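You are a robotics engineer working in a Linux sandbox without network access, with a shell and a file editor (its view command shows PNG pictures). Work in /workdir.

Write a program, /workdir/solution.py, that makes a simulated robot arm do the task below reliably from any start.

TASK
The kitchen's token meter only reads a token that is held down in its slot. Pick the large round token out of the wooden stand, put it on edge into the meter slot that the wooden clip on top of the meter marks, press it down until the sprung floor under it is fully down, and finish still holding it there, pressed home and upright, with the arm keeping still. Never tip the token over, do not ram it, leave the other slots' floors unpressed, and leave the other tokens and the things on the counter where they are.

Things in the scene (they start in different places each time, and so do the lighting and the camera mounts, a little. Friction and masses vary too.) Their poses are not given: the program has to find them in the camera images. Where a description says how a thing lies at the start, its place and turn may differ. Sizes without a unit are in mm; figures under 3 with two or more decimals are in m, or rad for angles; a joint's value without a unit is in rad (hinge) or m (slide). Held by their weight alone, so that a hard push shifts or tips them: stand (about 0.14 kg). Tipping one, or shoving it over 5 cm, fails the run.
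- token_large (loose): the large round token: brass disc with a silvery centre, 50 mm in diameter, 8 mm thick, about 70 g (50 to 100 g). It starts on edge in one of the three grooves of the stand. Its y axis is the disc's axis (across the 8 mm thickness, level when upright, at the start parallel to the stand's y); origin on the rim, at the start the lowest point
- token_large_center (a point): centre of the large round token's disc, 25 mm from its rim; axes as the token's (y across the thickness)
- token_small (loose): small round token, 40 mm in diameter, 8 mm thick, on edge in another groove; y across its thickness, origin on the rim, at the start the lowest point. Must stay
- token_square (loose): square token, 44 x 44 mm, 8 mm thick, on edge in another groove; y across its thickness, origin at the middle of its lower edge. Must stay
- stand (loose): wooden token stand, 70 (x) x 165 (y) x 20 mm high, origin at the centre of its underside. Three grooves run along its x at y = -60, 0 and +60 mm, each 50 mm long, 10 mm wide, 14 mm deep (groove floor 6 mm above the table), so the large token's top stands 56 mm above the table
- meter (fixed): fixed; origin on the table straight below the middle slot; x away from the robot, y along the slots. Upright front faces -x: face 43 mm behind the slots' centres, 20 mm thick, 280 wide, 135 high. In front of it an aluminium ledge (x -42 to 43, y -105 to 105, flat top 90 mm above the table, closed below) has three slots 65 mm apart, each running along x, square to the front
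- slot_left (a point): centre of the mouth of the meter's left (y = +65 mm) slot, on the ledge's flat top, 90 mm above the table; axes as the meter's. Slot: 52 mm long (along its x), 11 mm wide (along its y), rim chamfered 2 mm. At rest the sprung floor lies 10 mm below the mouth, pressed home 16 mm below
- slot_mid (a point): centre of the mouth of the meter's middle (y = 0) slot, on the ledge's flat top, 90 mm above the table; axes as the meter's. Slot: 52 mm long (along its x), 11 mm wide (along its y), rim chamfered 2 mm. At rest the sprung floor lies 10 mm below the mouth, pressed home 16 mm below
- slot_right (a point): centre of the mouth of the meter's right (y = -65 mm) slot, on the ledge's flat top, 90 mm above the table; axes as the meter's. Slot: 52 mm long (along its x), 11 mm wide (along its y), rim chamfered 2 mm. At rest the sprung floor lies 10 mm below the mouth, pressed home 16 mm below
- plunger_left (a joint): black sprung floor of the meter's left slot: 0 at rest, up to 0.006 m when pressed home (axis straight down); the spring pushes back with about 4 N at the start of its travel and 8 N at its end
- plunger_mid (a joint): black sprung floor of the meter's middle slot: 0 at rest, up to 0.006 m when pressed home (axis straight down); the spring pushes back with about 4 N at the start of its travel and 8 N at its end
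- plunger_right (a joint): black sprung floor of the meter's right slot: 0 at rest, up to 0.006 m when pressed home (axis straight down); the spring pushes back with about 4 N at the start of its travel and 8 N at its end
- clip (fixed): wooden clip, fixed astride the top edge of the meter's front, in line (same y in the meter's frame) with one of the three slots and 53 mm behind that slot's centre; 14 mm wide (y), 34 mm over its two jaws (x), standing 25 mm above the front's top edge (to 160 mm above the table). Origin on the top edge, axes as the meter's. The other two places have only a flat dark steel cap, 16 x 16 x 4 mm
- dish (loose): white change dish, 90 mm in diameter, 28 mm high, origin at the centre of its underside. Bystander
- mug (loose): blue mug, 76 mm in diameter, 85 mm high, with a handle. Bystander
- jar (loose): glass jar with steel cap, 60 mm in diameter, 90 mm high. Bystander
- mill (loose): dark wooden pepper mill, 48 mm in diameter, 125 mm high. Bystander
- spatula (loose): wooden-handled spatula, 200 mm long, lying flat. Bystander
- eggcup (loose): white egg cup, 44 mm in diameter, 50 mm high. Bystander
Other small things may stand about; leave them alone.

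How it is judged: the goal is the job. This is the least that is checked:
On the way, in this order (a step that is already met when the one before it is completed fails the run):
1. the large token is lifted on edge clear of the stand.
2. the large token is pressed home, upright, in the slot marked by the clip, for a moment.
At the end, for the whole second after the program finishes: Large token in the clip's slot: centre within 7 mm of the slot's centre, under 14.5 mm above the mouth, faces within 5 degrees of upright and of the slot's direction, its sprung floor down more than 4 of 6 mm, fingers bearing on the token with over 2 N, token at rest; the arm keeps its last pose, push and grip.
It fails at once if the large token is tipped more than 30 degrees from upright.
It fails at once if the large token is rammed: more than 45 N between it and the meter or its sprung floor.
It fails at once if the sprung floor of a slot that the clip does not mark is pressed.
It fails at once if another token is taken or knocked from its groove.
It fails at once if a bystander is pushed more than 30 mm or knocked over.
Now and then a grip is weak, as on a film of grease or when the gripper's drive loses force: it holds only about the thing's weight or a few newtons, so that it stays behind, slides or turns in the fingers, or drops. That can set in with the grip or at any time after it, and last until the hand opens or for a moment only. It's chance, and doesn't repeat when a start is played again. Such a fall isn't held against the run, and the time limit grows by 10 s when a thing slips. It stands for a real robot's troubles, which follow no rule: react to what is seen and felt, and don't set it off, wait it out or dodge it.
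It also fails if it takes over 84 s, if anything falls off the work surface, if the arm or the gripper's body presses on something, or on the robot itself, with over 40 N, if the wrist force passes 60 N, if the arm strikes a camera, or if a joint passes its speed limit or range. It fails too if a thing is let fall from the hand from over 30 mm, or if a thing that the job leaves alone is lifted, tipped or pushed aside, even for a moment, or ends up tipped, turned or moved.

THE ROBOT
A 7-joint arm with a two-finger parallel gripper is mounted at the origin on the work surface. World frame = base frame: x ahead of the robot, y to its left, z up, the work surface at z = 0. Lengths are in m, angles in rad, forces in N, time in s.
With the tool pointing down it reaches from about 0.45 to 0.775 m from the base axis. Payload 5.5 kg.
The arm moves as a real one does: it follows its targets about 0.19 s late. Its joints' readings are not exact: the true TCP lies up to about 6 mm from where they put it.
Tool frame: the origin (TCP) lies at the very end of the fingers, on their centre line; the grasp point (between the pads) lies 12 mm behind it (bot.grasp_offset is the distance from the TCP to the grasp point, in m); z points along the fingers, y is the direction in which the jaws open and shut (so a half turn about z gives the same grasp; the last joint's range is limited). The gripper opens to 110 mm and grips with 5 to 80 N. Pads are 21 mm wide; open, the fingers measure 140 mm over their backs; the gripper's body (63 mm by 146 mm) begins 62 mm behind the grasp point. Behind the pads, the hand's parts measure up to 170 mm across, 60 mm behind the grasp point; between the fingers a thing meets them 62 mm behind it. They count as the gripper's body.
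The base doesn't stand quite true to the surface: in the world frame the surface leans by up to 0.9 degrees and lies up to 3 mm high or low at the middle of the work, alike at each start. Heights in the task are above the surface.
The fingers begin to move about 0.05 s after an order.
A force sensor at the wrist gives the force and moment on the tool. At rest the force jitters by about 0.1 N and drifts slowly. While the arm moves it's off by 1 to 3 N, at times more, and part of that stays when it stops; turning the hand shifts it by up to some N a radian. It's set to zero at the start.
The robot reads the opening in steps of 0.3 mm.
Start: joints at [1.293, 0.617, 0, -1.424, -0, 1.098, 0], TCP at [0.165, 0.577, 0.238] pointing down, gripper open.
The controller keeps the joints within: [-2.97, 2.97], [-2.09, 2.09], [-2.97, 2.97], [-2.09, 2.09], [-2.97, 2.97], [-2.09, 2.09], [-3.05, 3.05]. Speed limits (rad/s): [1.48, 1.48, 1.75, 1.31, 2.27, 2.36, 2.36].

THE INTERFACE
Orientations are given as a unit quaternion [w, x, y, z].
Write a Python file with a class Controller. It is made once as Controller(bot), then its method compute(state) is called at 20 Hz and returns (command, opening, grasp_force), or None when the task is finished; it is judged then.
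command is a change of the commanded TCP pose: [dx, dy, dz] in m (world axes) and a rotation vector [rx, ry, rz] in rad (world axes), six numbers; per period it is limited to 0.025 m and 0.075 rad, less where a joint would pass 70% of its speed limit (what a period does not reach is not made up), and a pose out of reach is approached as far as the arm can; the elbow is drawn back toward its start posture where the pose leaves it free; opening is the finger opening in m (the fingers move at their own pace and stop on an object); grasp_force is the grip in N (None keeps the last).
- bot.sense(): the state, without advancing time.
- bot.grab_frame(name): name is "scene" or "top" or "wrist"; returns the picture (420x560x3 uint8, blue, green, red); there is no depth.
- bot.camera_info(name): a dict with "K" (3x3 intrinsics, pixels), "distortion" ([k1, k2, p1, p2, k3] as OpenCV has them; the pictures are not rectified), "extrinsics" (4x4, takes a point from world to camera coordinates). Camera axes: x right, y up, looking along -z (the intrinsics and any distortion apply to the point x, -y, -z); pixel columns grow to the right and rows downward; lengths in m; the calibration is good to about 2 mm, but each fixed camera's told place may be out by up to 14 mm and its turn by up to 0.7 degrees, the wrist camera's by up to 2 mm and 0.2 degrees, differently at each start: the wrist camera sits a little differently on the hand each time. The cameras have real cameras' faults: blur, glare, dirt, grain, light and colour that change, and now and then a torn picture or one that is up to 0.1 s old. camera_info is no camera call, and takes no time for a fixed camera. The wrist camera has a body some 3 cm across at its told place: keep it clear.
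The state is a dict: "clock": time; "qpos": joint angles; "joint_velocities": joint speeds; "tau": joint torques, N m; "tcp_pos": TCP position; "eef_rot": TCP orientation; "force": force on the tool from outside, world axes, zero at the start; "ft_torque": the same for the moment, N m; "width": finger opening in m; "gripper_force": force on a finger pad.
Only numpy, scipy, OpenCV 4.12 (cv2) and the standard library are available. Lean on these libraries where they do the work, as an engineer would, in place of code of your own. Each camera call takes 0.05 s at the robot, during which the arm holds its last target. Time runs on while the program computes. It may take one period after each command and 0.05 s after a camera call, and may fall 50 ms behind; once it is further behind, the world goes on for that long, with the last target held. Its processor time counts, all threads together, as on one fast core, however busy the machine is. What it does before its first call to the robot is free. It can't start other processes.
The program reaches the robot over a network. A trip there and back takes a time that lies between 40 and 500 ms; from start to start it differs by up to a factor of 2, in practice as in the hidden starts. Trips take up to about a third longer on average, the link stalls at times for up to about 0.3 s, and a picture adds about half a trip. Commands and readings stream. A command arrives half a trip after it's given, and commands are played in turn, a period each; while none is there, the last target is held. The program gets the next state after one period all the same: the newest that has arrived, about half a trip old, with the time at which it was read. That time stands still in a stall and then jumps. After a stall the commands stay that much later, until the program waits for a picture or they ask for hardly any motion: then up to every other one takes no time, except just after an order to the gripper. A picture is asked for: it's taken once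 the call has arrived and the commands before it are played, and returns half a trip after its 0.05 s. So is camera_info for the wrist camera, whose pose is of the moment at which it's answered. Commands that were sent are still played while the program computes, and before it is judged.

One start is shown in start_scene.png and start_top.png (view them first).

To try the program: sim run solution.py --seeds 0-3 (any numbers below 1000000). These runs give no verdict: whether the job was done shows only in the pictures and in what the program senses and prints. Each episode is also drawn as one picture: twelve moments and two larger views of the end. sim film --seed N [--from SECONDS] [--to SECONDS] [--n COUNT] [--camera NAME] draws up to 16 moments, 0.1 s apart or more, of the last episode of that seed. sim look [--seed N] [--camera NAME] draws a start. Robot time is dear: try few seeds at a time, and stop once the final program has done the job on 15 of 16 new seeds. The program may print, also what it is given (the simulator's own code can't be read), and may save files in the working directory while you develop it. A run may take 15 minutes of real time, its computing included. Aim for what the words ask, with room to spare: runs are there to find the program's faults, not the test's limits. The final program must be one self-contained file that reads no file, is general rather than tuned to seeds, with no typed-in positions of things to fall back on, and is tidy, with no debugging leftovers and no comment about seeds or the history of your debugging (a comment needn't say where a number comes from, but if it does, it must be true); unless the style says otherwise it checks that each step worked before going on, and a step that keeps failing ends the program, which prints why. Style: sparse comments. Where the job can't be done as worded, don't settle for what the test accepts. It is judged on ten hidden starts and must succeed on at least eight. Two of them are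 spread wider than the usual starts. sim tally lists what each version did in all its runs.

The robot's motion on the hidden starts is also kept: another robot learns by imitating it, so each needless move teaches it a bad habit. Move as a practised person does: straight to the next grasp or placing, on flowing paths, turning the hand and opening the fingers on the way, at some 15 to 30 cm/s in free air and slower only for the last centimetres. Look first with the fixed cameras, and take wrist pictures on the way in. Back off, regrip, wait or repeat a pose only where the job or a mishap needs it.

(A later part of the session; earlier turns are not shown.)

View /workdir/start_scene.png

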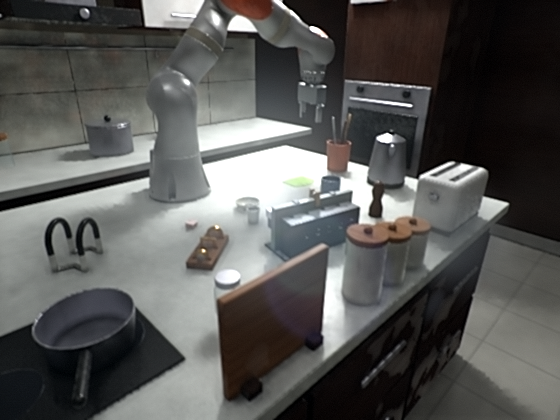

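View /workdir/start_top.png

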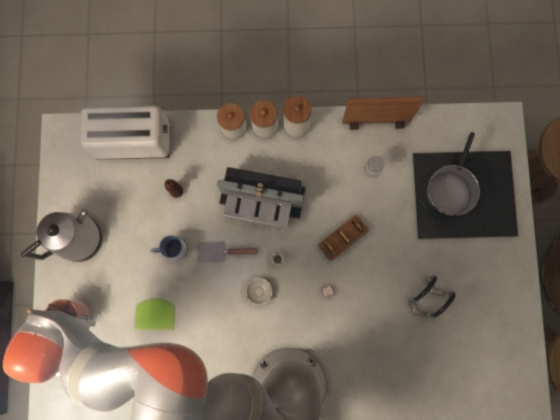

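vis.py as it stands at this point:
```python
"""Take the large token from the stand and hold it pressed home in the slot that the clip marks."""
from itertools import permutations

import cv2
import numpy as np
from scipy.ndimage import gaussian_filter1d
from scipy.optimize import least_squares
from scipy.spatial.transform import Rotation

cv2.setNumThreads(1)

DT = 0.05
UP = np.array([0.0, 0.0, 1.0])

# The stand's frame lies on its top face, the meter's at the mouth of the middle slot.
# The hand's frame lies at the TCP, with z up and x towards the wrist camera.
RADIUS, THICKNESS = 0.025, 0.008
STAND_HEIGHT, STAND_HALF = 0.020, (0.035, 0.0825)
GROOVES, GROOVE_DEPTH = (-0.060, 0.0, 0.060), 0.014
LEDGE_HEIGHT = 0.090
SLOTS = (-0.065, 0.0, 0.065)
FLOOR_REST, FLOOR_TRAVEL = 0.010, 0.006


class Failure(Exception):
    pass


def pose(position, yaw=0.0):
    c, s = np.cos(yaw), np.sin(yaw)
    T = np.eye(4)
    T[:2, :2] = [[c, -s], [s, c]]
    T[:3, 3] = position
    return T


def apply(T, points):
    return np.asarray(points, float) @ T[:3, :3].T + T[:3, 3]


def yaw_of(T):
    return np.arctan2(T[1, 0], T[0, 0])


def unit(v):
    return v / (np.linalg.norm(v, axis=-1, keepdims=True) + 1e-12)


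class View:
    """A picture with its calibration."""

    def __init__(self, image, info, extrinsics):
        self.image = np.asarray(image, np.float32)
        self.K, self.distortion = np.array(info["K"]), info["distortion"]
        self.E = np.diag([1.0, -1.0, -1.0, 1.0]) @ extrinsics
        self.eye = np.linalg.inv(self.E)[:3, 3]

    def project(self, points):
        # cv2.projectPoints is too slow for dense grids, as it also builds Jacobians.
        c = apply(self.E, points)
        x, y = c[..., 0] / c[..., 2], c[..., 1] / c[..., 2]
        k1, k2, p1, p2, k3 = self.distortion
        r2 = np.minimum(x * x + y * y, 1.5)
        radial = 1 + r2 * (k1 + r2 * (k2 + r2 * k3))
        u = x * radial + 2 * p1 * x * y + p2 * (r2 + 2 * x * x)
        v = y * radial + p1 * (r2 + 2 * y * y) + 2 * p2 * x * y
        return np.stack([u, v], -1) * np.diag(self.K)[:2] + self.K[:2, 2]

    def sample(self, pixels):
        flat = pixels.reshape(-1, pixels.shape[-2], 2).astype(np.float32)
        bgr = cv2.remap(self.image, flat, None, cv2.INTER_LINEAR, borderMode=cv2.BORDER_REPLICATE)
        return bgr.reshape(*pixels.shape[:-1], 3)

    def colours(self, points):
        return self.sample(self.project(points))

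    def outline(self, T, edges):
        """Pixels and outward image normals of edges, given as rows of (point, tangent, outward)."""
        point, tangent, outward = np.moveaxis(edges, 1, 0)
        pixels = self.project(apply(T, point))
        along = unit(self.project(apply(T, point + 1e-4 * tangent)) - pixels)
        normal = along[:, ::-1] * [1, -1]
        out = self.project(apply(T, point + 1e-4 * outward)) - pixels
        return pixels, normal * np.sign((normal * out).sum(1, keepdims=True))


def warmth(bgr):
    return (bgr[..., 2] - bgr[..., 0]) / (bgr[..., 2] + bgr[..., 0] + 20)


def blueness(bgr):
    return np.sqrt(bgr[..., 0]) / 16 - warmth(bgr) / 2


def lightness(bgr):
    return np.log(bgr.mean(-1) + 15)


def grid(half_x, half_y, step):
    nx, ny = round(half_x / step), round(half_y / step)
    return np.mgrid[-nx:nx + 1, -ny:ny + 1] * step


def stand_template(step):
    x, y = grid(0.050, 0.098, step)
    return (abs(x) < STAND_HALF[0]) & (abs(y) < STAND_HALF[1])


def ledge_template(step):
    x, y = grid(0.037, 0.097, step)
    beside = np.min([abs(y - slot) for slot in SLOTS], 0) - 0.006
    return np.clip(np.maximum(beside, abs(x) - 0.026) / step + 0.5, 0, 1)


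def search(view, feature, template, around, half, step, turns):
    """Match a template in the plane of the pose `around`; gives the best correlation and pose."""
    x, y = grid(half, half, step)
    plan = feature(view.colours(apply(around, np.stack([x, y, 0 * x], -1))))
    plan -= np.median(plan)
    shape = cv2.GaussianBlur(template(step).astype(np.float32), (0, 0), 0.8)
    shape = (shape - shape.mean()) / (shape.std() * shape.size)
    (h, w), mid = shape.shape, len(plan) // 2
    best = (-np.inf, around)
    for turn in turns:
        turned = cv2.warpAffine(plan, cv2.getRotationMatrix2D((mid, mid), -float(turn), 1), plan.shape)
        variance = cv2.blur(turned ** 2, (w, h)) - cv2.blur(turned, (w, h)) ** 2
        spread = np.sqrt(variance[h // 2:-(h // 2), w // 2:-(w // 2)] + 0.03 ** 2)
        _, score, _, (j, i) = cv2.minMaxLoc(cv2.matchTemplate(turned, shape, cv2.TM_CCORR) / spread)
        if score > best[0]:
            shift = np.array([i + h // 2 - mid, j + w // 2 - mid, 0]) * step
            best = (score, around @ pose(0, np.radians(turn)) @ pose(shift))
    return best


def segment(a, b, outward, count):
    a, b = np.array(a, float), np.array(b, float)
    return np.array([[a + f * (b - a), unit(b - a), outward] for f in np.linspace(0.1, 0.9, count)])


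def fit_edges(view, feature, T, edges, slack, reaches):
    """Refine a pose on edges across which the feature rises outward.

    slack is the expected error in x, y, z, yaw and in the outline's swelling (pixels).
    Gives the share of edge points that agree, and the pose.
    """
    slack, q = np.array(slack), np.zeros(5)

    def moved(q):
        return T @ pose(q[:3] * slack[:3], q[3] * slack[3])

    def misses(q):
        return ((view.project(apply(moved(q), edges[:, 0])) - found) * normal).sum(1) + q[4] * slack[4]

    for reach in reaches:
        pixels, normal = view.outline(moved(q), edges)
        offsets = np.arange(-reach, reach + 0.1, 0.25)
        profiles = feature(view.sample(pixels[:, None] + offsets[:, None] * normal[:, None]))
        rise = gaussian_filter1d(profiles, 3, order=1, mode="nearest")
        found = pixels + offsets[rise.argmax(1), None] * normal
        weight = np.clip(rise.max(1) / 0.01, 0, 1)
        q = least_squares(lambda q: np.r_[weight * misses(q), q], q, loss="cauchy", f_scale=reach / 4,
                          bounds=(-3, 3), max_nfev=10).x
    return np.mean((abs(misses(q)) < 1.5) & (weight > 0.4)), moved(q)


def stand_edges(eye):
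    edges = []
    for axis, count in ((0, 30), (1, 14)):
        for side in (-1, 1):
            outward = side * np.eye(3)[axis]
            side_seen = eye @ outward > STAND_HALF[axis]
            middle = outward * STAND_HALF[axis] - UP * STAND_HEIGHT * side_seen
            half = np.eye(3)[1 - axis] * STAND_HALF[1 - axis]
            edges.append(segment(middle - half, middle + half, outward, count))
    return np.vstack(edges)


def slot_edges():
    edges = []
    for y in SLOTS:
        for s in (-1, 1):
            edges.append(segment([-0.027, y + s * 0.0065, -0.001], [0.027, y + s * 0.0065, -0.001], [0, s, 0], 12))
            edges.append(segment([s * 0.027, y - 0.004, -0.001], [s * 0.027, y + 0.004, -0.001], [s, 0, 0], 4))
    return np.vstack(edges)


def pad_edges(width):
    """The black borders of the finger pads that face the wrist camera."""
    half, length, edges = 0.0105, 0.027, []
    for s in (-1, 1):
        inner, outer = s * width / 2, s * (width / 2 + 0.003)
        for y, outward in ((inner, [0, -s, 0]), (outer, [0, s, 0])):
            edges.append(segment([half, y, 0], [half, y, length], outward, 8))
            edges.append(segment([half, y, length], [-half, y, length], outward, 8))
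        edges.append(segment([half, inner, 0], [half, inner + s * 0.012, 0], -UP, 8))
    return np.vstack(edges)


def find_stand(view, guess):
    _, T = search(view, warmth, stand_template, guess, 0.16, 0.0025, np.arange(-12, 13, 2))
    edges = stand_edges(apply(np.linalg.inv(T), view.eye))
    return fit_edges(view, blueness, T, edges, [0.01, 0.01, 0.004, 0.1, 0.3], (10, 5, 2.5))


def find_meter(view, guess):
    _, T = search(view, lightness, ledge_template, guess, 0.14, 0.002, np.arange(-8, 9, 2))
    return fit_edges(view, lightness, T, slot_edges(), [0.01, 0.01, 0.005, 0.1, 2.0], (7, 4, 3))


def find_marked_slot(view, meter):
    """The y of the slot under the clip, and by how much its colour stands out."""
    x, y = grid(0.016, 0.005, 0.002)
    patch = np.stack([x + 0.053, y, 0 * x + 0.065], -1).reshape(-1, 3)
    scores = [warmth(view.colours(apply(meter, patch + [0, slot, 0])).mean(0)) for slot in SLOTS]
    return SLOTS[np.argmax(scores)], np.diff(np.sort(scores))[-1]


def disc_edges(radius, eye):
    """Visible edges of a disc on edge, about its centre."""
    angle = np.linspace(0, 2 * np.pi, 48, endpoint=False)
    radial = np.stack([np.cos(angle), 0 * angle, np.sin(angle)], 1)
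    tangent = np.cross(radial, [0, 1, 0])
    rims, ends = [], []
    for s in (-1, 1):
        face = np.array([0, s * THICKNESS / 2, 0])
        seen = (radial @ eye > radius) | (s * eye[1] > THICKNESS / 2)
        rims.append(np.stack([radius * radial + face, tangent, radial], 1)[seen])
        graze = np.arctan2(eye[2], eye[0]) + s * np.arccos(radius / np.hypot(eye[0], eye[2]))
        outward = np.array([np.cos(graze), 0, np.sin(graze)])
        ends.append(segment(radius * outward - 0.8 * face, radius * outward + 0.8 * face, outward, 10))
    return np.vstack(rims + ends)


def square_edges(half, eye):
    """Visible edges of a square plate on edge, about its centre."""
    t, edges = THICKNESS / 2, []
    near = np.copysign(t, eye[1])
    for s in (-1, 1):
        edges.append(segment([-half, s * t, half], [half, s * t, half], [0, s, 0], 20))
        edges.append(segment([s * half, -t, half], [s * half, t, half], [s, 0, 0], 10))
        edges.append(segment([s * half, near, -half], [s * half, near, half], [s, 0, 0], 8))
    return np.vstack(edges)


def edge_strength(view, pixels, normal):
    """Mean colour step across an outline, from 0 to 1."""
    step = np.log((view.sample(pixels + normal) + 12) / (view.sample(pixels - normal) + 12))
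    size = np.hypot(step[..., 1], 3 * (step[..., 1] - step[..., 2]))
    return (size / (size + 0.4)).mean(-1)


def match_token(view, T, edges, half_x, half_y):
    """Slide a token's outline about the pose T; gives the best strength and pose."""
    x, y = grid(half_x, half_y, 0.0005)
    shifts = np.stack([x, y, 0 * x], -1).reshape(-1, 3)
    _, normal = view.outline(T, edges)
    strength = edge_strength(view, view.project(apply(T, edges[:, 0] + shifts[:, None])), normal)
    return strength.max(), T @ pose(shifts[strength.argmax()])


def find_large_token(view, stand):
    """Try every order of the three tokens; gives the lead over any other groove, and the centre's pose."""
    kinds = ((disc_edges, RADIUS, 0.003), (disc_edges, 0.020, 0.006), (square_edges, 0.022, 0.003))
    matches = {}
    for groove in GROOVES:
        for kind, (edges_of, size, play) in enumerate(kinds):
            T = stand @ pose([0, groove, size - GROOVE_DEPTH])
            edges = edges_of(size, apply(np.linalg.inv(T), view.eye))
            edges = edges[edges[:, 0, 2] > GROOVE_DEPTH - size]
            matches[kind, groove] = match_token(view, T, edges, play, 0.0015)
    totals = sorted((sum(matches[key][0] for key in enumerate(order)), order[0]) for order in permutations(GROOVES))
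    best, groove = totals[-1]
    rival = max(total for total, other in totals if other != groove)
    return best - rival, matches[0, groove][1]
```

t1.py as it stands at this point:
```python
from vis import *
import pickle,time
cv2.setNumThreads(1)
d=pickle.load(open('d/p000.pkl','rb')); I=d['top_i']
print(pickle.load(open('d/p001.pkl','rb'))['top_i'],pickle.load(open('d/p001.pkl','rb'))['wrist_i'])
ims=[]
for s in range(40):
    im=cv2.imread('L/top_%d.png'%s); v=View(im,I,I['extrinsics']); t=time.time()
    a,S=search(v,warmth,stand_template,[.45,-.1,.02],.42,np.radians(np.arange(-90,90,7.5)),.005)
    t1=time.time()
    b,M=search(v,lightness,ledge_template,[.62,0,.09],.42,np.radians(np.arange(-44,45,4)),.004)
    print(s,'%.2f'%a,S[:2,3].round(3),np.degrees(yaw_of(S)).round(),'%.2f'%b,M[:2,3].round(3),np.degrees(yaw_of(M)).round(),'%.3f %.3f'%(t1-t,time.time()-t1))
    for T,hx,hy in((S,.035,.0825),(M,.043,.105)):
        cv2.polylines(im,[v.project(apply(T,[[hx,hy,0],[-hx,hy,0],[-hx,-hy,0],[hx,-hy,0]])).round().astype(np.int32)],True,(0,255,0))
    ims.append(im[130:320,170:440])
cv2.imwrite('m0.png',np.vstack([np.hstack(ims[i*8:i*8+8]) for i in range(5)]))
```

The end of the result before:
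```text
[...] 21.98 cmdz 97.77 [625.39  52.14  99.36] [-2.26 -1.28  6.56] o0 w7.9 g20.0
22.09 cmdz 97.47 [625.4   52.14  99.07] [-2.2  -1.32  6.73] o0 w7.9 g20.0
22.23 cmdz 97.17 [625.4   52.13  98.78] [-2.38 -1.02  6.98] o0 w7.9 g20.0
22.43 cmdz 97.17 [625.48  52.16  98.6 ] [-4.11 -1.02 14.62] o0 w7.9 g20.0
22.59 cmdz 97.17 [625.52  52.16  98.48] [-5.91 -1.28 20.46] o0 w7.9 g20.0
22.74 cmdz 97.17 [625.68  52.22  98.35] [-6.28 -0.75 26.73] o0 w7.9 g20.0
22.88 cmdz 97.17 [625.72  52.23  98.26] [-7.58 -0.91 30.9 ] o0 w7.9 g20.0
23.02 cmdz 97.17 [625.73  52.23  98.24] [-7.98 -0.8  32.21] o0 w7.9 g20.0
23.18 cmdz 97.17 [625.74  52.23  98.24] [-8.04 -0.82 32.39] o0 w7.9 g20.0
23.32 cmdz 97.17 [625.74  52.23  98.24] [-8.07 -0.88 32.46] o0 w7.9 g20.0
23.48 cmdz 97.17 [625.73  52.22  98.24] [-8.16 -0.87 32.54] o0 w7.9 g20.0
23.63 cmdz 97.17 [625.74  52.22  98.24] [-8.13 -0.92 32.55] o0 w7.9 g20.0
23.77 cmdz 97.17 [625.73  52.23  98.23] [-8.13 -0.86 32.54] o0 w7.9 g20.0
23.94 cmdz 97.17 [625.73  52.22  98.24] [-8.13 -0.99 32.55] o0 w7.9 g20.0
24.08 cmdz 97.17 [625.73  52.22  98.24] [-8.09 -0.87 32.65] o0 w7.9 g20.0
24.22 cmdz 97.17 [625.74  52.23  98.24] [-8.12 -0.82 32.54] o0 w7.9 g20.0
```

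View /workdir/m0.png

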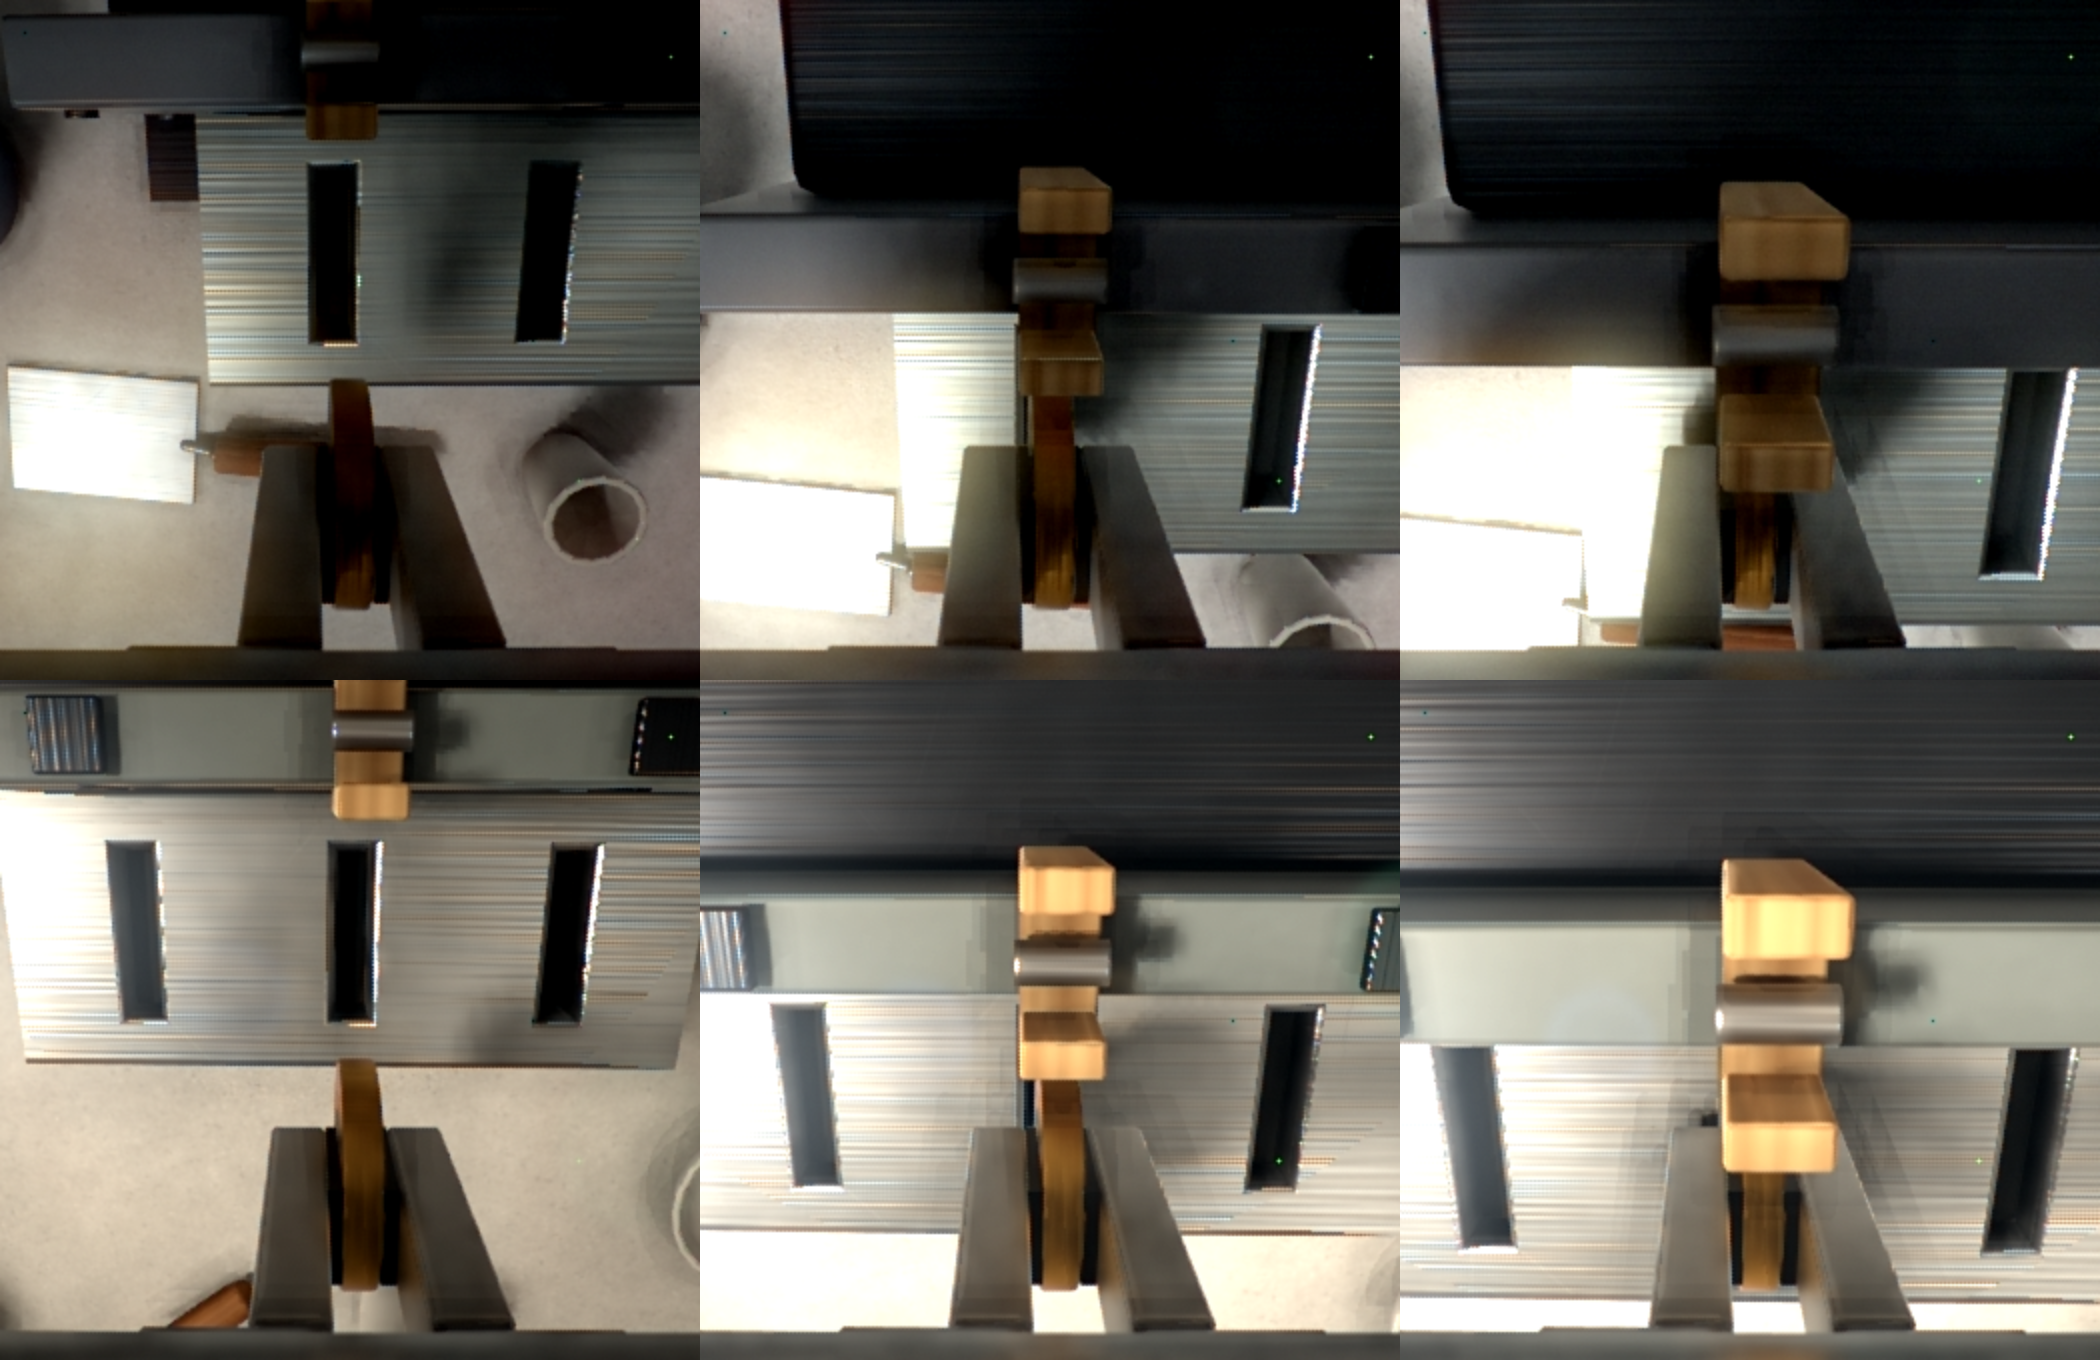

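```bash
cd /workdir; cat > p2.py <<'E'
import numpy as np
class Controller:
    def __init__(s,b): s.b=b
    def compute(s,st):
        np.save('d/still.npy',np.array([s.b.grab_frame('wrist') for i in range(50)]))
E
sim run p2.py --seeds 2; python3 -c "
import numpy as np,cv2
a=np.load('d/still.npy').astype(np.float32).mean(-1); print(a.mean((1,2)).round()); a/=a.mean((1,2),keepdims=True); m=np.median(a,0)
print([int((abs(cv2.blur(x-m,(3,3)))>.12).sum()) for x in a])"
```

```text
seed 2: ran (34.23 s)
  peaks (forces smoothed over 0.04 s; joint_speed as a share of its limit): {'wrist_N': 0.04, 'joint_speed': 0.0}
1 run
[109. 109. 107. 104. 109. 109. 111. 109. 109. 104. 109. 105. 115. 109.
 111. 109. 109. 114. 109. 109. 107. 109. 108. 107. 108. 101. 109. 109.
 116. 109. 113. 105. 110. 109. 109. 103. 109. 105. 112. 109. 117. 109.
 110. 107. 109. 109. 109. 109. 109. 109.]
[0, 0, 0, 0, 0, 0, 0, 0, 0, 0, 0, 0, 2, 0, 0, 0, 0, 0, 0, 0, 0, 0, 0, 0, 0, 7, 0, 0, 5, 0, 0, 0, 0, 0, 0, 2, 0, 0, 0, 0, 8, 0, 0, 0, 0, 0, 0, 0, 0, 0]
```

```bash
cd /workdir; for s in 39 0 14 23 20 11 32 36 6 9; do p=$(sim look --seed $s --camera scene | awk '{print $2}'); mv $p L/scene_$s.png; done
python3 - <<'E'
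s=open('vis.py').read()
s=s.replace('''    plan = feature(view.colours(apply(around, np.stack([x, y, 0 * x], -1))))
    plan -= np.median(plan)
''','''    points = apply(around, np.stack([x, y, 0 * x], -1))
    plan = feature(view.colours(points))
    plan -= np.median(plan)
    plan[np.hypot(points[..., 0], points[..., 1]) > 0.84] = 0
''')
open('vis.py','w').write(s)
E
cat > t5.py <<'E'
from vis import *
import pickle,os
d=pickle.load(open('d/p000.pkl','rb')); I=d['top_i']; J=d['scene_i']; ims=[]
fs=lambda v:search(v, warmth, stand_template, pose([.45, -.1, .02]), .42, .005, np.arange(-90, 90, 6))
fm=lambda v:search(v, lightness, ledge_template, pose([.6, 0, .09]), .48, .004, np.arange(-44, 45, 4))
for s in range(40):
    im=cv2.imread('L/top_%d.png'%s); v=View(im,I,I['extrinsics']); a,S=fs(v); b,M=fm(v)
    m=np.zeros(im.shape[:2],np.uint8)
    for T,hx,hy in((S,.055,.1),(M,.043,.105)):
        cv2.fillPoly(m,[v.project(apply(T,[[hx,hy,0],[-hx,hy,0],[-hx,-hy,0],[hx,-hy,0]])).round().astype(np.int32)],1)
    w=View(cv2.inpaint(im,m,3,0),I,I['extrinsics'])
    print(s,'%.2f/%.2f %.2f/%.2f'%(a,fs(w)[0],b,fm(w)[0]),'%.3f %.2f'%find_marked_slot(v,M),end=' ')
    if os.path.exists('L/scene_%d.png'%s):
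        im=cv2.imread('L/scene_%d.png'%s); c,S2=fs(View(im,J,J['extrinsics'])); print('scene %.2f'%c,((S2-S)[:2,3]*1e3).round(),np.degrees(yaw_of(S2)-yaw_of(S)).round(),end='')
    print()
E
python3 t5.py
```

```text
0 0.93/0.33 0.78/0.44 0.000 0.04 scene 0.74 [ 38. -45.] 0.0
1 0.95/0.37 0.93/0.34 0.065 0.22 
2 0.96/0.41 0.91/0.41 0.000 0.22 
3 0.94/0.48 0.71/0.41 -0.065 0.11 
4 0.92/0.67 0.95/0.34 0.065 0.08 
5 0.96/0.35 0.94/0.47 0.000 0.14 
6 0.94/0.41 0.93/0.45 0.000 0.17 scene 0.72 [ 55. -51.] 0.0
7 0.94/0.51 0.78/0.43 -0.065 0.16 
8 0.93/0.68 0.92/0.43 0.000 0.10 
9 0.93/0.37 0.93/0.39 0.065 0.17 scene 0.72 [ 45. -65.] 0.0
10 0.96/0.41 0.94/0.40 0.000 0.17 
11 0.90/0.40 0.90/0.34 -0.065 0.17 scene 0.70 [378. 421.] 6.0
12 0.94/0.49 0.83/0.50 0.065 0.15 
13 0.94/0.37 0.90/0.41 0.065 0.14 
14 0.87/0.37 0.72/0.49 0.000 0.14 scene 0.66 [-30. -19.] 0.0
15 0.95/0.42 0.73/0.42 0.000 0.13 
16 0.95/0.60 0.92/0.41 0.065 0.13 
17 0.86/0.36 0.95/0.39 -0.065 0.19 
18 0.94/0.41 0.92/0.35 -0.065 0.16 
19 0.94/0.63 0.91/0.48 0.065 0.16 
20 0.92/0.41 0.91/0.39 0.000 0.18 scene 0.69 [ 64. -63.] 0.0
21 0.94/0.43 0.78/0.39 -0.065 0.14 
22 0.95/0.42 0.75/0.42 0.000 0.15 
23 0.86/0.69 0.74/0.40 -0.065 0.09 scene 0.74 [230. 411.] 42.0
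24 0.95/0.40 0.84/0.40 0.065 0.15 
25 0.92/0.39 0.70/0.37 0.000 0.17 
26 0.95/0.39 0.95/0.32 -0.065 0.19 
27 0.94/0.60 0.79/0.37 0.065 0.10 
28 0.93/0.44 0.74/0.41 -0.065 0.16 
29 0.96/0.59 0.79/0.37 -0.065 0.12 
30 0.94/0.39 0.89/0.52 0.065 0.18 
31 0.92/0.37 0.95/0.44 -0.065 0.16 
32 0.95/0.65 0.90/0.45 0.000 0.07 scene 0.65 [-52. 591.] 18.0
33 0.95/0.42 0.93/0.46 -0.065 0.15 
34 0.93/0.57 0.74/0.44 0.000 0.18 
35 0.93/0.39 0.93/0.44 0.065 0.15 
36 0.91/0.38 0.76/0.41 -0.065 0.12 scene 0.79 [ 63. -78.] 0.0
37 0.93/0.69 0.90/0.43 0.065 0.00 
38 0.93/0.68 0.71/0.43 0.065 0.18 
39 0.49/0.39 0.59/0.44 0.000 0.08 scene 0.78 [ 51. -38.] 6.0
```

```bash
cd /workdir; python3 - <<'E'
s=open('vis.py').read()
s=s.replace('''def blueness(''','''def redness(bgr):
    return (bgr[..., 2] - bgr[..., 1]) / (bgr[..., 1:].mean(-1) + 10)


def blueness(''')
open('vis.py','w').write(s)
E
sed -i 's/v, warmth/v, redness/' t5.py; python3 t5.py
```

```text
0 0.90/0.35 0.78/0.44 0.000 0.04 scene 0.77 [ 33. -42.] 0.0
1 0.95/0.43 0.93/0.34 0.065 0.22 
2 0.94/0.41 0.91/0.41 0.000 0.22 
3 0.92/0.61 0.71/0.41 -0.065 0.11 
4 0.89/0.71 0.95/0.34 0.065 0.08 
5 0.95/0.62 0.94/0.47 0.000 0.14 
6 0.92/0.42 0.93/0.45 0.000 0.17 scene 0.77 [ 61. -46.] 6.0
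7 0.92/0.63 0.78/0.43 -0.065 0.16 
8 0.93/0.71 0.92/0.43 0.000 0.10 
9 0.93/0.39 0.93/0.39 0.065 0.17 scene 0.75 [ 45. -65.] 0.0
10 0.95/0.41 0.94/0.40 0.000 0.17 
11 0.91/0.36 0.90/0.34 -0.065 0.17 scene 0.70 [ 57. -25.] 6.0
12 0.93/0.52 0.83/0.50 0.065 0.15 
13 0.92/0.38 0.90/0.41 0.065 0.14 
14 0.91/0.38 0.72/0.49 0.000 0.14 scene 0.64 [-259.  359.] -42.0
15 0.95/0.52 0.73/0.42 0.000 0.13 
16 0.94/0.60 0.92/0.41 0.065 0.13 
17 0.89/0.36 0.95/0.39 -0.065 0.19 
18 0.93/0.41 0.92/0.35 -0.065 0.16 
19 0.92/0.64 0.91/0.48 0.065 0.16 
20 0.94/0.41 0.91/0.39 0.000 0.18 scene 0.71 [ 54. -60.] 0.0
21 0.94/0.58 0.78/0.39 -0.065 0.14 
22 0.94/0.42 0.75/0.42 0.000 0.15 
23 0.83/0.71 0.74/0.40 -0.065 0.09 scene 0.79 [ 49. -39.] -6.0
24 0.94/0.39 0.84/0.40 0.065 0.15 
25 0.91/0.43 0.70/0.37 0.000 0.17 
26 0.95/0.39 0.95/0.32 -0.065 0.19 
27 0.93/0.62 0.79/0.37 0.065 0.10 
28 0.92/0.43 0.74/0.41 -0.065 0.16 
29 0.94/0.63 0.79/0.37 -0.065 0.12 
30 0.93/0.40 0.89/0.52 0.065 0.18 
31 0.93/0.42 0.95/0.44 -0.065 0.16 
32 0.94/0.74 0.90/0.45 0.000 0.07 scene 0.67 [ 16. -21.] 6.0
33 0.93/0.42 0.93/0.46 -0.065 0.15 
34 0.94/0.46 0.74/0.44 0.000 0.18 
35 0.93/0.41 0.93/0.44 0.065 0.15 
36 0.92/0.40 0.76/0.41 -0.065 0.12 scene 0.80 [ 64. -78.] 6.0
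37 0.92/0.72 0.90/0.43 0.065 0.00 
38 0.92/0.63 0.71/0.43 0.065 0.18 
39 0.60/0.41 0.59/0.44 0.000 0.08 scene 0.84 [ 51. -43.] 6.0
```

```bash
cd /workdir; python3 - <<'E'
s=open('vis.py').read()
s=s.replace('''    plan[np.hypot(points[..., 0], points[..., 1]) > 0.84] = 0
''','''    plan[~in_work_area(points[..., 0], points[..., 1])] = 0
''')
s=s.replace('''def search(''','''def in_work_area(x, y):
    return (x > 0.22) & (abs(y) < 0.6) & (np.hypot(x, y) < 0.84)


def search(''')
s=s.replace("search(view, warmth, stand_template, guess, 0.16, 0.0025, np.arange(-12, 13, 2))","search(view, redness, stand_template, guess, 0.17, 0.0025, np.arange(-14, 15, 2))")
s=s.replace('''FLOOR_REST, FLOOR_TRAVEL = 0.010, 0.006
''','''FLOOR_REST, FLOOR_TRAVEL = 0.010, 0.006
SPRING_START, SPRING_RATE = 4.0, 4.0 / FLOOR_TRAVEL

FAST, SLOW, ENTRY_SPEED, PRESS_SPEED = 0.28, 0.08, 0.035, 0.010
OPEN = 0.036
# Under the light grip a blocked token slides in the fingers before the force gets high.
LIGHT_GRIP, FIRM_GRIP = 14.0, 40.0
HELD = np.array([0.0, 0.0, -0.001])  # the token's centre in the hand's frame
TOUCH_FORCE, HOME_FORCE = 2.5, 11.0
''')
s+='''

def find_held_token(view, hand):
    """The strength of the match, and the token's centre in the hand's frame."""
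    x, z = grid(0.005, 0.022, 0.0005)
    shifts = np.stack([x, 0 * x, z], -1)[z < 0.016]
    T = hand @ pose(HELD)
    ends = disc_edges(RADIUS, apply(np.linalg.inv(T), view.eye))[-20:]
    _, normal = view.outline(T, ends)
    strength = edge_strength(view, view.project(apply(T, ends[:, 0] + shifts[:, None])), normal)
    # Seen from the wrist, shifts along x and z look much alike; a token slides along z.
    best = np.argmax(strength - abs(shifts) @ [40, 0, 3])
    return strength[best], HELD + shifts[best]
'''
open('vis.py','w').write(s)
E
python3 t5.py | awk '{printf "%s %s %s %s| ", $1,$2,$3,$7}'; echo
cat > ctl.py <<'E'


def waypoint(T, offset):
    """Position and yaw of the hand, at an offset from the pose T."""
    return np.r_[apply(T, offset), yaw_of(T)]


def viewpoint(T, offset):
    point = waypoint(T, offset)
    radius = np.hypot(*point[:2])
    point[:2] *= np.clip(radius, 0.43, 0.76) / radius
    return point


def swing(start, end, count=12):
    """Legs that curve about the base, so as to stay within reach."""
    points = np.linspace(start, end, count + 1)
    radius = np.hypot(points[:, 0], points[:, 1])
    points[:, :2] *= (np.linspace(radius[0], radius[-1], count + 1) / radius)[:, None]
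    return [(point, FAST) for point in points[1:]]


def hand_pose(state):
    T = pose(state["tcp_pos"])
    T[:3, :3] = Rotation.from_quat(np.roll(state["eef_rot"], -1)).as_matrix() * [-1, 1, -1]
    return T


class Controller:
    def __init__(self, bot):
        self.bot = bot
        self.state = bot.sense()
        self.opening, self.grip = OPEN, LIGHT_GRIP
        self.adopt_pose()
        self.wrist = bot.camera_info("wrist")
        self.mount = self.wrist["extrinsics"] @ hand_pose(self.state)
        self.mount_checked = False
        self.stand = self.meter = self.slot = None
        self.held, self.tare = HELD, np.zeros(3)
        self.steps = self.run()

    def compute(self, state):
        self.state = state
        try:
            return next(self.steps, None)
        except Failure as reason:
            print(f"Giving up: {reason}")
            return None

    def run(self):
        self.survey()
        yield from self.pick()
        for _ in range(5):
            try:
                yield from self.carry()
                if (yield from self.insert()):
                    print(f"Holding the token home with {self.push():.0f} N")
                    return
                print("The token met the rim of the slot")
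            except Dropped:
                print("The token slipped out of the fingers")
                yield from self.recover()
        raise Failure("the token could not be brought into the slot")

    # Motion

    def adopt_pose(self):
        hand = hand_pose(self.state)
        self.target, self.rotation = waypoint(hand, [0, 0, 0]), Rotation.from_matrix(hand[:3, :3])

    def step(self, target):
        if self.opening == 0 and self.state["width"] < THICKNESS / 2:
            raise Dropped
        rotation = Rotation.from_euler("z", target[3])
        command = np.r_[target[:3] - self.target[:3], (rotation * self.rotation.inv()).as_rotvec()]
        self.target, self.rotation = np.array(target), rotation
        return command, self.opening, self.grip

    def hold(self, seconds):
        for _ in range(round(seconds / DT)):
            yield self.step(self.target)

    def move(self, legs, blend=0.5):
        """Pass along (waypoint, speed) legs, with corners and changes of speed smoothed."""
        points = np.array([self.target] + [point for point, _ in legs])
        change = np.diff(points, axis=0)
        travel = np.linalg.norm(change[:, :3], axis=1) / [speed for _, speed in legs]
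        times = np.r_[0, np.cumsum(np.maximum(travel, abs(change[:, 3]) / 1.0))]
        window = np.hanning(round(blend / DT) + 2)[1:-1]
        clock = np.arange(2 - len(window), np.ceil(times[-1] / DT) + len(window)) * DT
        path = [np.convolve(np.interp(clock, times, axis), window / window.sum(), "valid") for axis in points.T]
        for target in np.transpose(path):
            yield self.step(target)

    def at_height(self, z):
        return np.r_[self.target[:2], z, self.target[3]]

    def travel(self, goal):
        """Rise, then swing to the goal, going around the end of the meter's front if it is in the way."""
        legs, start = [], self.target
        if start[2] < goal[2] - 0.03:
            start = self.at_height(goal[2])
            legs = [(self.at_height(self.target[2] + 0.022), SLOW), (start, FAST)]
        x, y, z = apply(np.linalg.inv(self.meter), start[:3])
        if x > -0.01 and z < 0.11 and abs(y) > 0.14 and self.opening == 0:
            start = np.r_[apply(self.meter, [-0.02, y, z]), (start[3] + goal[3]) / 2]
            legs.append((start, FAST))
        yield from self.move(legs + swing(start, goal))

    # Looking

    def fixed_view(self, name):
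        info = self.bot.camera_info(name)
        return View(self.bot.grab_frame(name), info, info["extrinsics"])

    def wrist_view(self):
        # The arm runs late and a picture may be old, so let the arm arrive first.
        yield from self.hold(0.45)
        image = self.bot.grab_frame("wrist")
        self.state = self.bot.sense()
        self.adopt_pose()
        if not self.mount_checked:
            agreement, error = fit_edges(View(image, self.wrist, self.mount), lightness, np.eye(4),
                                         pad_edges(self.state["width"]), [1e-3, 1.2e-3, 1e-5, 1e-5, 0.5], (7, 3, 2))
            print("DBG pads", agreement, error[:3, 3] * 1e3)
            if agreement > 0.5:
                self.mount, self.mount_checked = self.mount @ error, True
        return View(image, self.wrist, self.mount @ np.linalg.inv(hand_pose(self.state)))

    def survey(self):
        def stand_in(view):
            return search(view, redness, stand_template, pose([0.5, 0, STAND_HEIGHT]), 0.57, 0.005,
                          np.arange(-90, 90, 6))

        for _ in range(3):
            top = self.fixed_view("top")
            stands = [stand_in(top)]
            if stands[0][0] < 0.55:
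                stands.append(stand_in(self.fixed_view("scene")))
            stand_score, self.stand = max(stands, key=lambda match: match[0])
            meter_score, self.meter = search(top, lightness, ledge_template, pose([0.6, 0, LEDGE_HEIGHT]),
                                             0.52, 0.004, np.arange(-44, 45, 4))
            print("DBG top", stand_score, meter_score)
            if min(stand_score, meter_score) > 0.45:
                slot, lead = find_marked_slot(top, self.meter)
                self.slot = slot if lead > 0.06 else 0.0
                return
        raise Failure("the fixed cameras do not show the stand and the meter")

    def locate_token(self):
        for y, z in ((0.02, 0.14), (-0.01, 0.13), (0.04, 0.14), (0.0, 0.18)):
            yield from self.travel(viewpoint(self.stand, [-0.02, y, z]))
            view = yield from self.wrist_view()
            agreement, stand = find_stand(view, self.stand)
            print("DBG stand", agreement, stand[:3, 3] * 1e3, np.degrees(yaw_of(stand)).round(1))
            if agreement < 0.6:
                continue
            self.stand = stand
            lead, token = find_large_token(view, stand)
            print("DBG token", lead, (np.linalg.inv(stand) @ token)[:3, 3] * 1e3)
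            if lead > 0.06:
                return token
        raise Failure("the large token cannot be made out in the stand")

    # The job

    def grasp(self):
        yield from self.hold(0.1)
        self.opening, self.held = 0, HELD
        for _ in range(50):
            yield self.step(self.target)
            if abs(self.state["width"] - THICKNESS) < 0.0015:
                return
        raise Failure("the fingers do not close on the token's faces")

    def take(self, token):
        self.grip = LIGHT_GRIP
        yield from self.move([(waypoint(token, 0.06 * UP), FAST), (waypoint(token, 0.02 * UP), 2 * SLOW),
                              (waypoint(token, -HELD), SLOW)])
        yield from self.grasp()

    def pick(self):
        guess = self.stand
        token = yield from self.locate_token()
        # The top camera is off by about as much at the meter as at the stand.
        self.meter[:2, 3] += np.clip((self.stand - guess)[:2, 3], -0.025, 0.025)
        yield from self.take(token)

    def carry(self):
        """Bring the token in front of the slot, and measure both in one picture."""
        for y, z in ((0.7 * self.slot, 0.07), (0.0, 0.08), (-0.02, 0.10), (0.0, 0.13)):
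            yield from self.travel(viewpoint(self.meter, [-0.038, y, z]))
            view = yield from self.wrist_view()
            agreement, meter = find_meter(view, self.meter)
            slot, lead = find_marked_slot(view, meter)
            strength, held = find_held_token(view, hand_pose(self.state))
            print("DBG meter", agreement, meter[:3, 3] * 1e3, np.degrees(yaw_of(meter)).round(1), slot, lead, "held", strength, held * 1e3)
            if agreement > 0.65 and lead > 0.08:
                self.meter, self.slot, self.tare = meter, slot, self.state["force"]
                self.held = held if strength > 0.3 and abs(held - HELD).max() > 0.004 else HELD
                return
        raise Failure("the wrist camera cannot make out the marked slot")

    def push(self):
        return self.state["force"][2] - self.tare[2]

    def in_slot(self, height=0.0):
        """The hand's waypoint with the token this far above the resting floor."""
        return waypoint(self.meter, [0, self.slot, RADIUS - FLOOR_REST + height] - self.held)

    def insert(self):
        """True once the token is held home, False if it stops on the rim."""
        entry = self.move([(self.in_slot(0.030), 2 * SLOW), (self.in_slot(0.014), SLOW),
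                           (self.in_slot(0.002), ENTRY_SPEED), (self.in_slot(-0.001), PRESS_SPEED)], blend=0.4)
        for _ in range(4):
            outcome = yield from self.press(entry)
            if outcome != "slid":
                return outcome == "home"
            print("The token slid in the fingers; gripping it anew in the slot")
            yield from self.regrip()
        raise Failure("the token keeps sliding in the fingers")

    def press(self, entry):
        """Play the entry move, then follow the sprung floor down to its stop.

        Readings come late and the stop is stiff, so the target never runs more than a
        set overdrive below the highest place at which the readings allow the stop to be.
        """
        overdrive = 0.0008
        floor = self.in_slot()[2]
        lowest = max(floor - FLOOR_TRAVEL - 0.007, self.meter[2, 3] + 0.003)
        free, touch, steady = self.state["tcp_pos"][2], None, 0
        for _ in range(round(12 / DT)):
            z, push = self.state["tcp_pos"][2], self.push()
            if push > 8 and z > floor + 0.003:
                return "rim"
            if push < TOUCH_FORCE or z > floor + 0.008:
                free, touch = z, None
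            elif touch is None:
                touch = min(free, z + 0.0003 + max(push - SPRING_START, 0) / SPRING_RATE)
            command = next(entry, None)
            if command is not None:
                yield command
                continue

            pressed = 0 if touch is None else touch - z
            goal = min(self.target[2], z - max(FLOOR_TRAVEL + 0.0002 - pressed, 0) - overdrive)
            if push > HOME_FORCE:
                if pressed < FLOOR_TRAVEL - 0.001:
                    return "rim"
                goal = self.target[2] + 0.00002 * (push > 26)
                steady += 1
                if steady * DT > 0.8:
                    print("DBG home", np.array([touch - floor, pressed, z - self.meter[2, 3]]) * 1e3, self.state["force"] - self.tare)
                    return "home"
            else:
                steady = 0
                if z < lowest + 0.0005 or pressed > FLOOR_TRAVEL + 0.002 or free < floor - 0.006:
                    return "slid"
                if pressed > 0.001:
                    self.grip = FIRM_GRIP
            yield self.step(self.at_height(max(goal, lowest, self.target[2] - PRESS_SPEED * DT)))
        return "slid"

    def regrip(self):
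        """Ease off the spring and take a new hold, with the token standing in the slot."""
        ease = np.clip((self.push() - TOUCH_FORCE) / SPRING_RATE, 0, FLOOR_TRAVEL)
        yield from self.move([(self.at_height(self.target[2] + ease), ENTRY_SPEED)], blend=0.2)
        yield from self.hold(0.15)
        self.opening, self.held = 0.020, HELD
        yield from self.hold(0.1)
        yield from self.move([(self.in_slot(), ENTRY_SPEED)], blend=0.3)
        for _ in range(30):
            if self.state["width"] < 0.017:
                yield self.step(self.target)
        yield from self.grasp()

    def recover(self):
        self.opening = OPEN
        yield from self.take((yield from self.locate_token()))
E
python3 - <<'E'
s=open('vis.py').read()
s=s.replace('''class Failure(Exception):
    pass
''','''class Failure(Exception):
    """The job cannot go on."""


class Dropped(Exception):
    """The fingers have shut on nothing."""
''')
open('vis.py','w').write(s)
E
cat vis.py ctl.py dbg.py > test.py; sim run test.py --seeds 3-8
```

```text
0 0.90/0.35 0.78/0.44 0.77| 1 0.95/0.43 0.93/0.34 | 2 0.94/0.41 0.91/0.41 | 3 0.92/0.61 0.71/0.41 | 4 0.89/0.71 0.95/0.34 | 5 0.95/0.62 0.94/0.47 | 6 0.92/0.42 0.93/0.45 0.77| 7 0.92/0.63 0.78/0.43 | 8 0.93/0.71 0.92/0.43 | 9 0.93/0.39 0.93/0.39 0.75| 10 0.95/0.41 0.94/0.40 | 11 0.91/0.36 0.90/0.34 0.70| 12 0.93/0.52 0.83/0.50 | 13 0.92/0.38 0.90/0.41 | 14 0.91/0.38 0.72/0.49 0.64| 15 0.95/0.52 0.73/0.42 | 16 0.94/0.60 0.92/0.41 | 17 0.89/0.36 0.95/0.39 | 18 0.93/0.41 0.92/0.36 | 19 0.92/0.64 0.91/0.48 | 20 0.94/0.41 0.91/0.39 0.71| 21 0.94/0.58 0.78/0.39 | 22 0.94/0.42 0.75/0.42 | 23 0.83/0.71 0.74/0.40 0.79| 24 0.94/0.39 0.84/0.40 | 25 0.91/0.43 0.70/0.37 | 26 0.95/0.39 0.95/0.32 | 27 0.93/0.62 0.79/0.37 | 28 0.92/0.43 0.74/0.41 | 29 0.94/0.63 0.79/0.37 | 30 0.93/0.40 0.89/0.52 | 31 0.93/0.42 0.95/0.44 | 32 0.94/0.74 0.90/0.45 0.67| 33 0.93/0.42 0.93/0.46 | 34 0.94/0.46 0.74/0.44 | 35 0.93/0.41 0.93/0.44 | 36 0.92/0.40 0.76/0.41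 0.80| 37 0.92/0.72 0.90/0.43 | 38 0.92/0.63 0.71/0.43 | 39 0.60/0.41 0.59/0.44 0.84| 
seed 3: ran (16.69 s, 0.12 s of it while the program computed)
  peaks (forces smoothed over 0.04 s; joint_speed as a share of its limit): {'wrist_N': 21.09, 'joint_speed': 0.34}
  printed:
    DBG top 0.9321345090866089 0.6939221620559692
    log d/r823532.pkl
    DBG pads 1.0 [ 0.5   0.77 -0.  ]
    DBG stand 1.0 [ 430.16 -160.71   25.37] -7.6
    DBG token 0.14817023 [  1.  -58.5  11. ]
    DBG meter 0.78125 [612.13 156.65  91.91] 1.8 -0.065 0.29203647 held 0.68620354 [ 0.  0. -3.]
    DBG home [ 1.78  6.32 11.46] [-4.98 -0.47 21.3 ]
    Holding the token home with 21 N
seed 4: ran (18.94 s, 0.12 s of it while the program computed)
  peaks (forces smoothed over 0.04 s; joint_speed as a share of its limit): {'wrist_N': 17.67, 'joint_speed': 0.43}
  printed:
    DBG top 0.8937119841575623 0.9437289237976074
    log d/r464503.pkl
    DBG pads 0.6125 [ 1.52  0.92 -0.  ]
    DBG stand 1.0 [ 435.95 -328.71   24.83] 17.7
    DBG token 0.18755949 [  0.5 -58.5  11. ]
    DBG meter 0.875 [646.04 -25.53  93.1 ] -12.5 0.065 0.39294308 held 0.52497447 [ 0.   0.  -3.5]
    DBG home [-0.58  6.5   8.92] [-4.32  0.34 17.42]
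    Holding the token home with 17 N
seed 5: ran (17.64 s, 0.13 s of it while the program computed)
  peaks (forces smoothed over 0.04 s; joint_speed as a share of its limit): {'wrist_N': 17.39, 'joint_speed': 0.31}
  printed:
    DBG top 0.9452154636383057 0.9416809678077698
    log d/r281234.pkl
    DBG pads 0.7875 [ 2.22  0.45 -0.  ]
    DBG stand 0.9886363636363636 [ 542.4  -242.14   25.15] 0.7
    DBG token 0.07675958 [-0.   0.5 11. ]
    DBG meter 0.9375 [649.   107.    90.61] -6.6 0.0 0.3636252 held 0.72630537 [ 0.   0.  -4.5]
    DBG home [ 2.5  6.6 11.9] [-4.47 -0.87 17.48]
    Holding the token home with 17 N
seed 6: ran (27.59 s, 0.07 s of it while the program computed)
  peaks (forces smoothed over 0.04 s; joint_speed as a share of its limit): {'wrist_N': 17.15, 'joint_speed': 0.31}
  printed:
    DBG top 0.9267200231552124 0.9328651428222656
    log d/r803396.pkl
    DBG pads 1.0 [ 0.15  0.22 -0.  ]
    DBG stand 1.0 [ 495.01 -332.44   26.96] -2.3
    DBG token 0.04367256 [ 1.   0.5 11. ]
    DBG stand 1.0 [ 495.03 -332.54   26.7 ] -2.3
    DBG token 0.108115435 [ 0.5  0.  11. ]
    The token slipped out of the fingers
    DBG stand 1.0 [ 495.15 -332.44   27.02] -2.3
    DBG token 0.024347425 [ 0.5  0.5 11. ]
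    DBG stand 1.0 [ 494.95 -332.5    26.67] -2.2
    DBG token 0.15092659 [ 1.   0.5 11. ]
    DBG meter 0.8229166666666666 [626.19 144.57  91.28] -4.1 0.0 0.2794834 held 0.63741165 [ 0.   0.  -2.5]
    DBG home [ 2.44  6.47 11.97] [-3.84 -0.69 17.47]
    Holding the token home with 17 N
seed 7: ran (18.58 s, 0.11 s of it while the program computed)
  peaks (forces smoothed over 0.04 s; joint_speed as a share of its limit): {'wrist_N': 19.58, 'joint_speed': 0.32}
  printed:
    DBG top 0.9219460487365723 0.7719824314117432
    log d/r410752.pkl
    DBG pads 0.9875 [ 0.5   1.43 -0.  ]
    DBG stand 0.9204545454545454 [ 444.17 -278.16   26.24] -37.8
    DBG token 0.11027503 [ 0.   0.5 11. ]
    DBG meter 0.8854166666666666 [576.67 212.83  90.71] -8.0 -0.065 0.30985376 held 0.62442917 [ 0.  0. -8.]
    DBG home [ 0.37  6.43 16.94] [-4.19 -1.07 19.77]
    Holding the token home with 20 N
seed 8: ran (17.41 s, 0.12 s of it while the program computed)
  peaks (forces smoothed over 0.04 s; joint_speed as a share of its limit): {'wrist_N': 16.37, 'joint_speed': 0.34}
  printed:
    DBG top 0.9158288836479187 0.928453803062439
    log d/r789589.pkl
    DBG pads 0.925 [ 0.09  1.53 -0.  ]
    DBG stand 1.0 [ 459.78 -330.72   25.42] 27.0
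    DBG token 0.14144886 [ 0.5 60.  11. ]
    DBG meter 0.84375 [628.04 171.3   92.62] 7.7 0.0 0.31961235 held 0.68618095 [ 0.   0.  -3.5]
    DBG home [0.28 6.48 9.81] [-3.22 -0.93 16.75]
    Holding the token home with 17 N
seed 3 drawn, picture: /workdir/pics/film_14_3.png
seed 4 drawn, picture: /workdir/pics/film_14_4.png
seed 5 drawn, picture: /workdir/pics/film_14_5.png
seed 6 drawn, picture: /workdir/pics/film_14_6.png
seed 7 drawn, picture: /workdir/pics/film_14_7.png
seed 8 drawn, picture: /workdir/pics/film_14_8.png
6 run
```

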